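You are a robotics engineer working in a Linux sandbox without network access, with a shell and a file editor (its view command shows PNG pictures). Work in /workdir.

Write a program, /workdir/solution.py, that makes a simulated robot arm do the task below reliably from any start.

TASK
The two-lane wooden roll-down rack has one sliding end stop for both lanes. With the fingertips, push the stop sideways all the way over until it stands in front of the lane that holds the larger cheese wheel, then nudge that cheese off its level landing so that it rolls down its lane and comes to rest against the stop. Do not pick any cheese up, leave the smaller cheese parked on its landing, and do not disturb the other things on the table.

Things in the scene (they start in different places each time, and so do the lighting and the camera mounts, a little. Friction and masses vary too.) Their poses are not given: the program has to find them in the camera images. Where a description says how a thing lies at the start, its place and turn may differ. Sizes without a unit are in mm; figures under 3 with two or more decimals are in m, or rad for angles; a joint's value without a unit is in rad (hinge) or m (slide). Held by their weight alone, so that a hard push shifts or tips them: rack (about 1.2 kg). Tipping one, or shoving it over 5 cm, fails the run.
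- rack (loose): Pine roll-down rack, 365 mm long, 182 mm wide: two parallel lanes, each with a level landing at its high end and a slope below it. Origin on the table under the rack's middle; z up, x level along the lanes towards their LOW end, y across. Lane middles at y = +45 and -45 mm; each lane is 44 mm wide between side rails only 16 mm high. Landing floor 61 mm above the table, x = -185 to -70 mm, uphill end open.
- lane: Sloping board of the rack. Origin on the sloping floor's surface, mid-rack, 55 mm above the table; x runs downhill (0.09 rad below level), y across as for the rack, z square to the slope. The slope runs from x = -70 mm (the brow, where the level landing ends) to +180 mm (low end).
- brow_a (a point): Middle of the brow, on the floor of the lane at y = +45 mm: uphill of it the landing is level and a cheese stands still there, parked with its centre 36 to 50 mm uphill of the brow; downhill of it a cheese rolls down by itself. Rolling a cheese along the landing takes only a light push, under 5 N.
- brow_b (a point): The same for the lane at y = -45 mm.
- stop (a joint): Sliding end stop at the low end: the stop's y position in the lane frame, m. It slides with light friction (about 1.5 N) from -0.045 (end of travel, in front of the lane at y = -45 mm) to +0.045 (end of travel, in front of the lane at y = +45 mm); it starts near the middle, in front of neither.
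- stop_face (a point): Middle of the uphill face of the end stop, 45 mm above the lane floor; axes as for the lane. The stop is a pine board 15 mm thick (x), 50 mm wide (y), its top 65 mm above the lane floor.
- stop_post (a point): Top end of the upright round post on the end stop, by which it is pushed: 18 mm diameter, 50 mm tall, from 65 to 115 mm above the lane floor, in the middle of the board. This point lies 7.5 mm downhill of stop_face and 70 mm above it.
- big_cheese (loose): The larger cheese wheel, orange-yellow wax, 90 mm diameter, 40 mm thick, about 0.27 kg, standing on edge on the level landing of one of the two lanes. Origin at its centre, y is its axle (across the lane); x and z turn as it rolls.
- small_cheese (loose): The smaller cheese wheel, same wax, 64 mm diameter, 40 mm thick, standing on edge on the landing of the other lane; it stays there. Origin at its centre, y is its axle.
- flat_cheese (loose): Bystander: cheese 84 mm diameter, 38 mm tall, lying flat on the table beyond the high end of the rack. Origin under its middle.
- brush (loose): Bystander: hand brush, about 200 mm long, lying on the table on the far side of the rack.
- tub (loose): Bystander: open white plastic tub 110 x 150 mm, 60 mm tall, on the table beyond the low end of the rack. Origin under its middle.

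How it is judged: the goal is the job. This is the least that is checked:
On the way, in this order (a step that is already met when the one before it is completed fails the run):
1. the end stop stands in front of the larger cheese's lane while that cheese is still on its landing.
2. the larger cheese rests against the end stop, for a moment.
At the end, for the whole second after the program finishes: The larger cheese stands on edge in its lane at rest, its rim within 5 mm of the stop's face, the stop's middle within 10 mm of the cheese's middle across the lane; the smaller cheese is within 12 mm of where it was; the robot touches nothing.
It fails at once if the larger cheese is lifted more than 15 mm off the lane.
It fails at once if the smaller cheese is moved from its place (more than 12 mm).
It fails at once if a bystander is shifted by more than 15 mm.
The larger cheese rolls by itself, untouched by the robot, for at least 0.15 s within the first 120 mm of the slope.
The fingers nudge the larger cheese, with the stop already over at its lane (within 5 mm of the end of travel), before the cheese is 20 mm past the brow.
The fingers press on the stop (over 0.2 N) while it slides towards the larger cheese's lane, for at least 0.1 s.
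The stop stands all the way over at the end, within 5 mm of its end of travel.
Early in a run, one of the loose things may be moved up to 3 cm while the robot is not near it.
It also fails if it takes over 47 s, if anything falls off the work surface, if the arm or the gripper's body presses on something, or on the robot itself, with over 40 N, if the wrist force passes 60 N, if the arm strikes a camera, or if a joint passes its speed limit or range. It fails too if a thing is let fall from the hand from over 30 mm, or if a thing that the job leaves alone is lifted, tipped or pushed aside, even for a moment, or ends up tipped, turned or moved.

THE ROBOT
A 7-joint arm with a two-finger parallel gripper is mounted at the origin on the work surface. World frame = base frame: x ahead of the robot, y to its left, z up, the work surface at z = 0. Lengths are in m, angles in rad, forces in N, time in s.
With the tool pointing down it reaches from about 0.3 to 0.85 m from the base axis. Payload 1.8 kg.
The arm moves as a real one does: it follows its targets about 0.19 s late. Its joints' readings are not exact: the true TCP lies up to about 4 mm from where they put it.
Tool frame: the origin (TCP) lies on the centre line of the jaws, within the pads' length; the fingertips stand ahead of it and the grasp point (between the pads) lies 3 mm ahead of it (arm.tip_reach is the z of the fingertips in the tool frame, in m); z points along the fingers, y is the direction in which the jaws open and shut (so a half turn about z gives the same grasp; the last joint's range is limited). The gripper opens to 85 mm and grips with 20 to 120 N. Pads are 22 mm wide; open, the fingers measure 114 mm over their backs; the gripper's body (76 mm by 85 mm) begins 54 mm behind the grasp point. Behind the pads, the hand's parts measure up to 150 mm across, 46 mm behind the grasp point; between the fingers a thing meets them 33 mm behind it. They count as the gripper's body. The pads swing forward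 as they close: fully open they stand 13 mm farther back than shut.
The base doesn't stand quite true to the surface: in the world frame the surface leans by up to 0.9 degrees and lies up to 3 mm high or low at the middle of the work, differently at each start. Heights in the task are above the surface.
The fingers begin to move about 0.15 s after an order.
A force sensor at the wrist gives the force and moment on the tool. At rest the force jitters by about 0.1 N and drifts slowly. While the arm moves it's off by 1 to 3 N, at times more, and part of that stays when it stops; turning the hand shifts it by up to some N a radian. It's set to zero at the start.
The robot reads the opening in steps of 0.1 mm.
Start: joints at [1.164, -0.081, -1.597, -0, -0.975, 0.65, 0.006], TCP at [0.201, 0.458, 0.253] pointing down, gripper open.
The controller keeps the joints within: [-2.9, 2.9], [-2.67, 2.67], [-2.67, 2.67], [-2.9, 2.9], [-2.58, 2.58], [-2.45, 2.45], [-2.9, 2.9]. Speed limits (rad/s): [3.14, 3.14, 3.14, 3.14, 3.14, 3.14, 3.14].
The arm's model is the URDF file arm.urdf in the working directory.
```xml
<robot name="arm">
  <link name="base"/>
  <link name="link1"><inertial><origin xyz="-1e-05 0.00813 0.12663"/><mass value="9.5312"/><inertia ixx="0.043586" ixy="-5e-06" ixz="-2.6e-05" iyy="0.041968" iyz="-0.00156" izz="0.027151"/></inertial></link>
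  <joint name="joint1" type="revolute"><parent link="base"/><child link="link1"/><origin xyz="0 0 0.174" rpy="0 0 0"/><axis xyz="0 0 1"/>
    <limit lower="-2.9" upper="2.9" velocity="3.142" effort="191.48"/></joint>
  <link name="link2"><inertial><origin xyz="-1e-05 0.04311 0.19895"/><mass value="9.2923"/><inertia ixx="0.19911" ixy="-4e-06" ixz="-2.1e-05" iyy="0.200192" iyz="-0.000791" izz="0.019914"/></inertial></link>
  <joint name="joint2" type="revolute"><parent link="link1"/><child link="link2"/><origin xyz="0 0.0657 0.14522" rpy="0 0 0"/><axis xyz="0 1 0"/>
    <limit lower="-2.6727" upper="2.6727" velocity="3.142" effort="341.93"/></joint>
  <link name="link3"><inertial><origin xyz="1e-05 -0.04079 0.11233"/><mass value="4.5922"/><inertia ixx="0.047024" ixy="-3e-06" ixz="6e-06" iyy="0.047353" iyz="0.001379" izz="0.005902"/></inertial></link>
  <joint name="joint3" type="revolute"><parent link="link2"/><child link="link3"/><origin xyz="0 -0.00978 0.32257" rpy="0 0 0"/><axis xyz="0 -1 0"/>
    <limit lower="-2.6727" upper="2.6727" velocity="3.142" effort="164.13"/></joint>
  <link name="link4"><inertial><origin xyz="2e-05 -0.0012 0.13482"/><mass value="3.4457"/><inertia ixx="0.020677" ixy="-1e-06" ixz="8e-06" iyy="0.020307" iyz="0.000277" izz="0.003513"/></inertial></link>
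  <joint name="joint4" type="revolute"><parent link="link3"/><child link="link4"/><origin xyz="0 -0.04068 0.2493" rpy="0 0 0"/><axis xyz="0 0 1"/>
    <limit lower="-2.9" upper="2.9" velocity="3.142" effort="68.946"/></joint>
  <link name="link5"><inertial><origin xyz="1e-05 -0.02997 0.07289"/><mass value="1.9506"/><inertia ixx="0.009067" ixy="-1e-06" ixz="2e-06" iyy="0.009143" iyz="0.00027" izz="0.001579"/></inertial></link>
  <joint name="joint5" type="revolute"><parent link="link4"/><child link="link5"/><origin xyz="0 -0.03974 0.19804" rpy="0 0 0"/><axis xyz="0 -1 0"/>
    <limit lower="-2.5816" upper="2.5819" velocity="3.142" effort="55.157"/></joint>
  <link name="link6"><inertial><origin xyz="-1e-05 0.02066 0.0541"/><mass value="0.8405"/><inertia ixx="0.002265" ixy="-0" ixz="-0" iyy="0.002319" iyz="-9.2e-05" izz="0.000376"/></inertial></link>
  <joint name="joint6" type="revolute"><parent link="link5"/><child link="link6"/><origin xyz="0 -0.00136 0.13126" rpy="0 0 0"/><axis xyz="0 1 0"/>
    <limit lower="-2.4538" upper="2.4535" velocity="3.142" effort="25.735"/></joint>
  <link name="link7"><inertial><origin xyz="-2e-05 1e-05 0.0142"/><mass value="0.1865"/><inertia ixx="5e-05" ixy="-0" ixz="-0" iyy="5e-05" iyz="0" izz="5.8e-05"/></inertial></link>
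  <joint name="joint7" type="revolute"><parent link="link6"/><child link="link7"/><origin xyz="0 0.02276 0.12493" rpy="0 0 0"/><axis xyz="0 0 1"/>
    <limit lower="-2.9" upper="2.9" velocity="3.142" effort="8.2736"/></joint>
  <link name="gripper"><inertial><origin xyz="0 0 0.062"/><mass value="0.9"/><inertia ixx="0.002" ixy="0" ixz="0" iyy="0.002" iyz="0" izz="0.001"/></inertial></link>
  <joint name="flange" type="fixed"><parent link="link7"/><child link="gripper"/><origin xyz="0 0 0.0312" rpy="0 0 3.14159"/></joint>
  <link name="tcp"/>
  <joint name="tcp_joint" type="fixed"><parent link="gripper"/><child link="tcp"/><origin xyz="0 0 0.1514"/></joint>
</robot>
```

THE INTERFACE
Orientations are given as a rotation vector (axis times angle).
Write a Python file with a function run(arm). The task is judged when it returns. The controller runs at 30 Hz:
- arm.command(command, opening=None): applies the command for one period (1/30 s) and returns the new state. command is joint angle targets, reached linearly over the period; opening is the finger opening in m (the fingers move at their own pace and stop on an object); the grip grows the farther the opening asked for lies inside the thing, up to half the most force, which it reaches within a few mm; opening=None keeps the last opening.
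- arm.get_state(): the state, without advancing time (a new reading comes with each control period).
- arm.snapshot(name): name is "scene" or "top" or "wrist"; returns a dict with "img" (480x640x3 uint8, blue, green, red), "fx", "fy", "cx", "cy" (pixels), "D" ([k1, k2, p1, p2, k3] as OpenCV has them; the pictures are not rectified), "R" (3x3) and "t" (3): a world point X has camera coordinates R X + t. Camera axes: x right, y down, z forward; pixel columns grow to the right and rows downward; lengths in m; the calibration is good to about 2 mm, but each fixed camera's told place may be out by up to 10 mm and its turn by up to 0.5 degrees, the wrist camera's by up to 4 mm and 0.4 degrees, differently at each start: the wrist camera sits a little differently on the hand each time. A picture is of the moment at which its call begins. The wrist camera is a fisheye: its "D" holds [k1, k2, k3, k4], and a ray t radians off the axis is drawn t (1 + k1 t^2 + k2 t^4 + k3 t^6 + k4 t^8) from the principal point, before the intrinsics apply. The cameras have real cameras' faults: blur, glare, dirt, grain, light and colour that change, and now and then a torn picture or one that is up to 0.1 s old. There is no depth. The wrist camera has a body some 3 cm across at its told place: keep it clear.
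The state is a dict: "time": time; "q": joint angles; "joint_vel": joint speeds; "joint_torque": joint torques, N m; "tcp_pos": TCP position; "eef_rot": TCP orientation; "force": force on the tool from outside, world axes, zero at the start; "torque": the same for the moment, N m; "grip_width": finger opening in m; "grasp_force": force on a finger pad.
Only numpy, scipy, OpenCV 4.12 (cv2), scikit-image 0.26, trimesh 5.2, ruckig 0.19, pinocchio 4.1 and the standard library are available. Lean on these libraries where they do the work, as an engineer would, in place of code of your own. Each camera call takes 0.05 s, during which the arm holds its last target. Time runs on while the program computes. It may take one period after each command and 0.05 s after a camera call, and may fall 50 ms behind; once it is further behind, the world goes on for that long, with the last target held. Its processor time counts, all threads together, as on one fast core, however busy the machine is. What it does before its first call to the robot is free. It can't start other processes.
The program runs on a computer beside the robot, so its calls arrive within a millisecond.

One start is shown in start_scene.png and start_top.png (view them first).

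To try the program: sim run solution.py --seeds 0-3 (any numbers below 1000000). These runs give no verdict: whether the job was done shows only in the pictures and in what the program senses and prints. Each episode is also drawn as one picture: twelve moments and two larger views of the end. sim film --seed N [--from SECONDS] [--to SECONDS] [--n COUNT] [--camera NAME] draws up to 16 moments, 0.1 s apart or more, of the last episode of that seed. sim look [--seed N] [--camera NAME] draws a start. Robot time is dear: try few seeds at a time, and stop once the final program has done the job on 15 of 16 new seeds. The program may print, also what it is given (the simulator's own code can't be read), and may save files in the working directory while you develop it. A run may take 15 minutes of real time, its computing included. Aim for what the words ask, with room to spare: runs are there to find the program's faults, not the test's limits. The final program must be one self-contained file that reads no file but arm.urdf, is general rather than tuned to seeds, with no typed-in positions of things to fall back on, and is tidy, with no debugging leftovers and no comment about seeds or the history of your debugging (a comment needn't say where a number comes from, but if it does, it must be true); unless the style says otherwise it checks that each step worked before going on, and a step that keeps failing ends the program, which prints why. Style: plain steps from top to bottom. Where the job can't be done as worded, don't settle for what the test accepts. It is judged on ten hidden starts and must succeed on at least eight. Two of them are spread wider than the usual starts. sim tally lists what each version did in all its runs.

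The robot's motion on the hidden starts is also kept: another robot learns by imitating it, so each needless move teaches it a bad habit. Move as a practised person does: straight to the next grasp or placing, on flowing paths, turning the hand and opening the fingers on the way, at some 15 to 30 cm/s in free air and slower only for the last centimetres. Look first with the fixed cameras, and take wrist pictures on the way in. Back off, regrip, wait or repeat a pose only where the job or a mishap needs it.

View /workdir/start_scene.png

View /workdir/start_top.png

```bash
cd /workdir; ls -la; sim --help; sim run --help; sim look --help; sim film --help; nproc; python3 -V; cat arm.urdf | head -5
```

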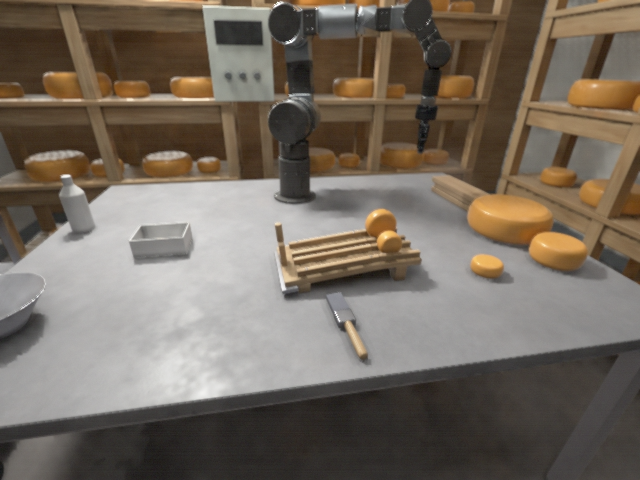

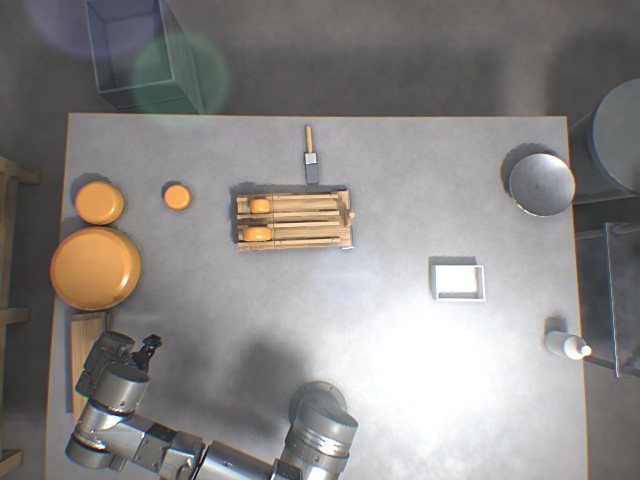

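```text
total 724
drwxr-xr-x  3 agent agent   4096 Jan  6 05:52 .
drwxr-xr-x 23 root  root    4096 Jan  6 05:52 ..
-rw-r--r--  1 agent agent   3495 Jan  1  1970 arm.urdf
drwxr-xr-x  2 agent agent   4096 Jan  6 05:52 pics
-rw-r--r--  1 agent agent 391588 Jan  1  1970 start_scene.png
-rw-r--r--  1 agent agent 331538 Jan  1  1970 start_top.png
usage: sim [-h] {run,look,film,tally} ...

positional arguments:
  {run,look,film,tally}

options:
  -h, --help            show this help message and exit
usage: sim run [-h] [--seeds SEEDS] [--film] program

positional arguments:
  program

options:
  -h, --help     show this help message and exit
  --seeds SEEDS
  --film
usage: sim look [-h] [--seed SEED] [--camera CAMERA]

options:
  -h, --help       show this help message and exit
  --seed SEED
  --camera CAMERA
usage: sim film [-h] [--seed SEED] [--from START] [--to STOP] [--n N]
                [--camera CAMERA]

options:
  -h, --help       show this help message and exit
  --seed SEED
  --from START
  --to STOP
  --n N
  --camera CAMERA
4
Python 3.13.15
<robot name="arm">
  <link name="base"/>
  <link name="link1"><inertial><origin xyz="-1e-05 0.00813 0.12663"/><mass value="9.5312"/><inertia ixx="0.043586" ixy="-5e-06" ixz="-2.6e-05" iyy="0.041968" iyz="-0.00156" izz="0.027151"/></inertial></link>
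  <joint name="joint1" type="revolute"><parent link="base"/><child link="link1"/><origin xyz="0 0 0.174" rpy="0 0 0"/><axis xyz="0 0 1"/>
    <limit lower="-2.9" upper="2.9" velocity="3.142" effort="191.48"/></joint>
```

```bash
cd /workdir; ls pics; for s in 1 2 3; do sim look --seed $s; done; sim look --seed 1 --camera wrist; ls pics; sim tally
```

```text
picture: /workdir/pics/look_1.png
picture: /workdir/pics/look_2.png
picture: /workdir/pics/look_3.png
picture: /workdir/pics/look_4.png
look_1.png
look_2.png
look_3.png
look_4.png
no runs yet
```

View /workdir/pics/look_1.png

View /workdir/pics/look_2.png

View /workdir/pics/look_4.png

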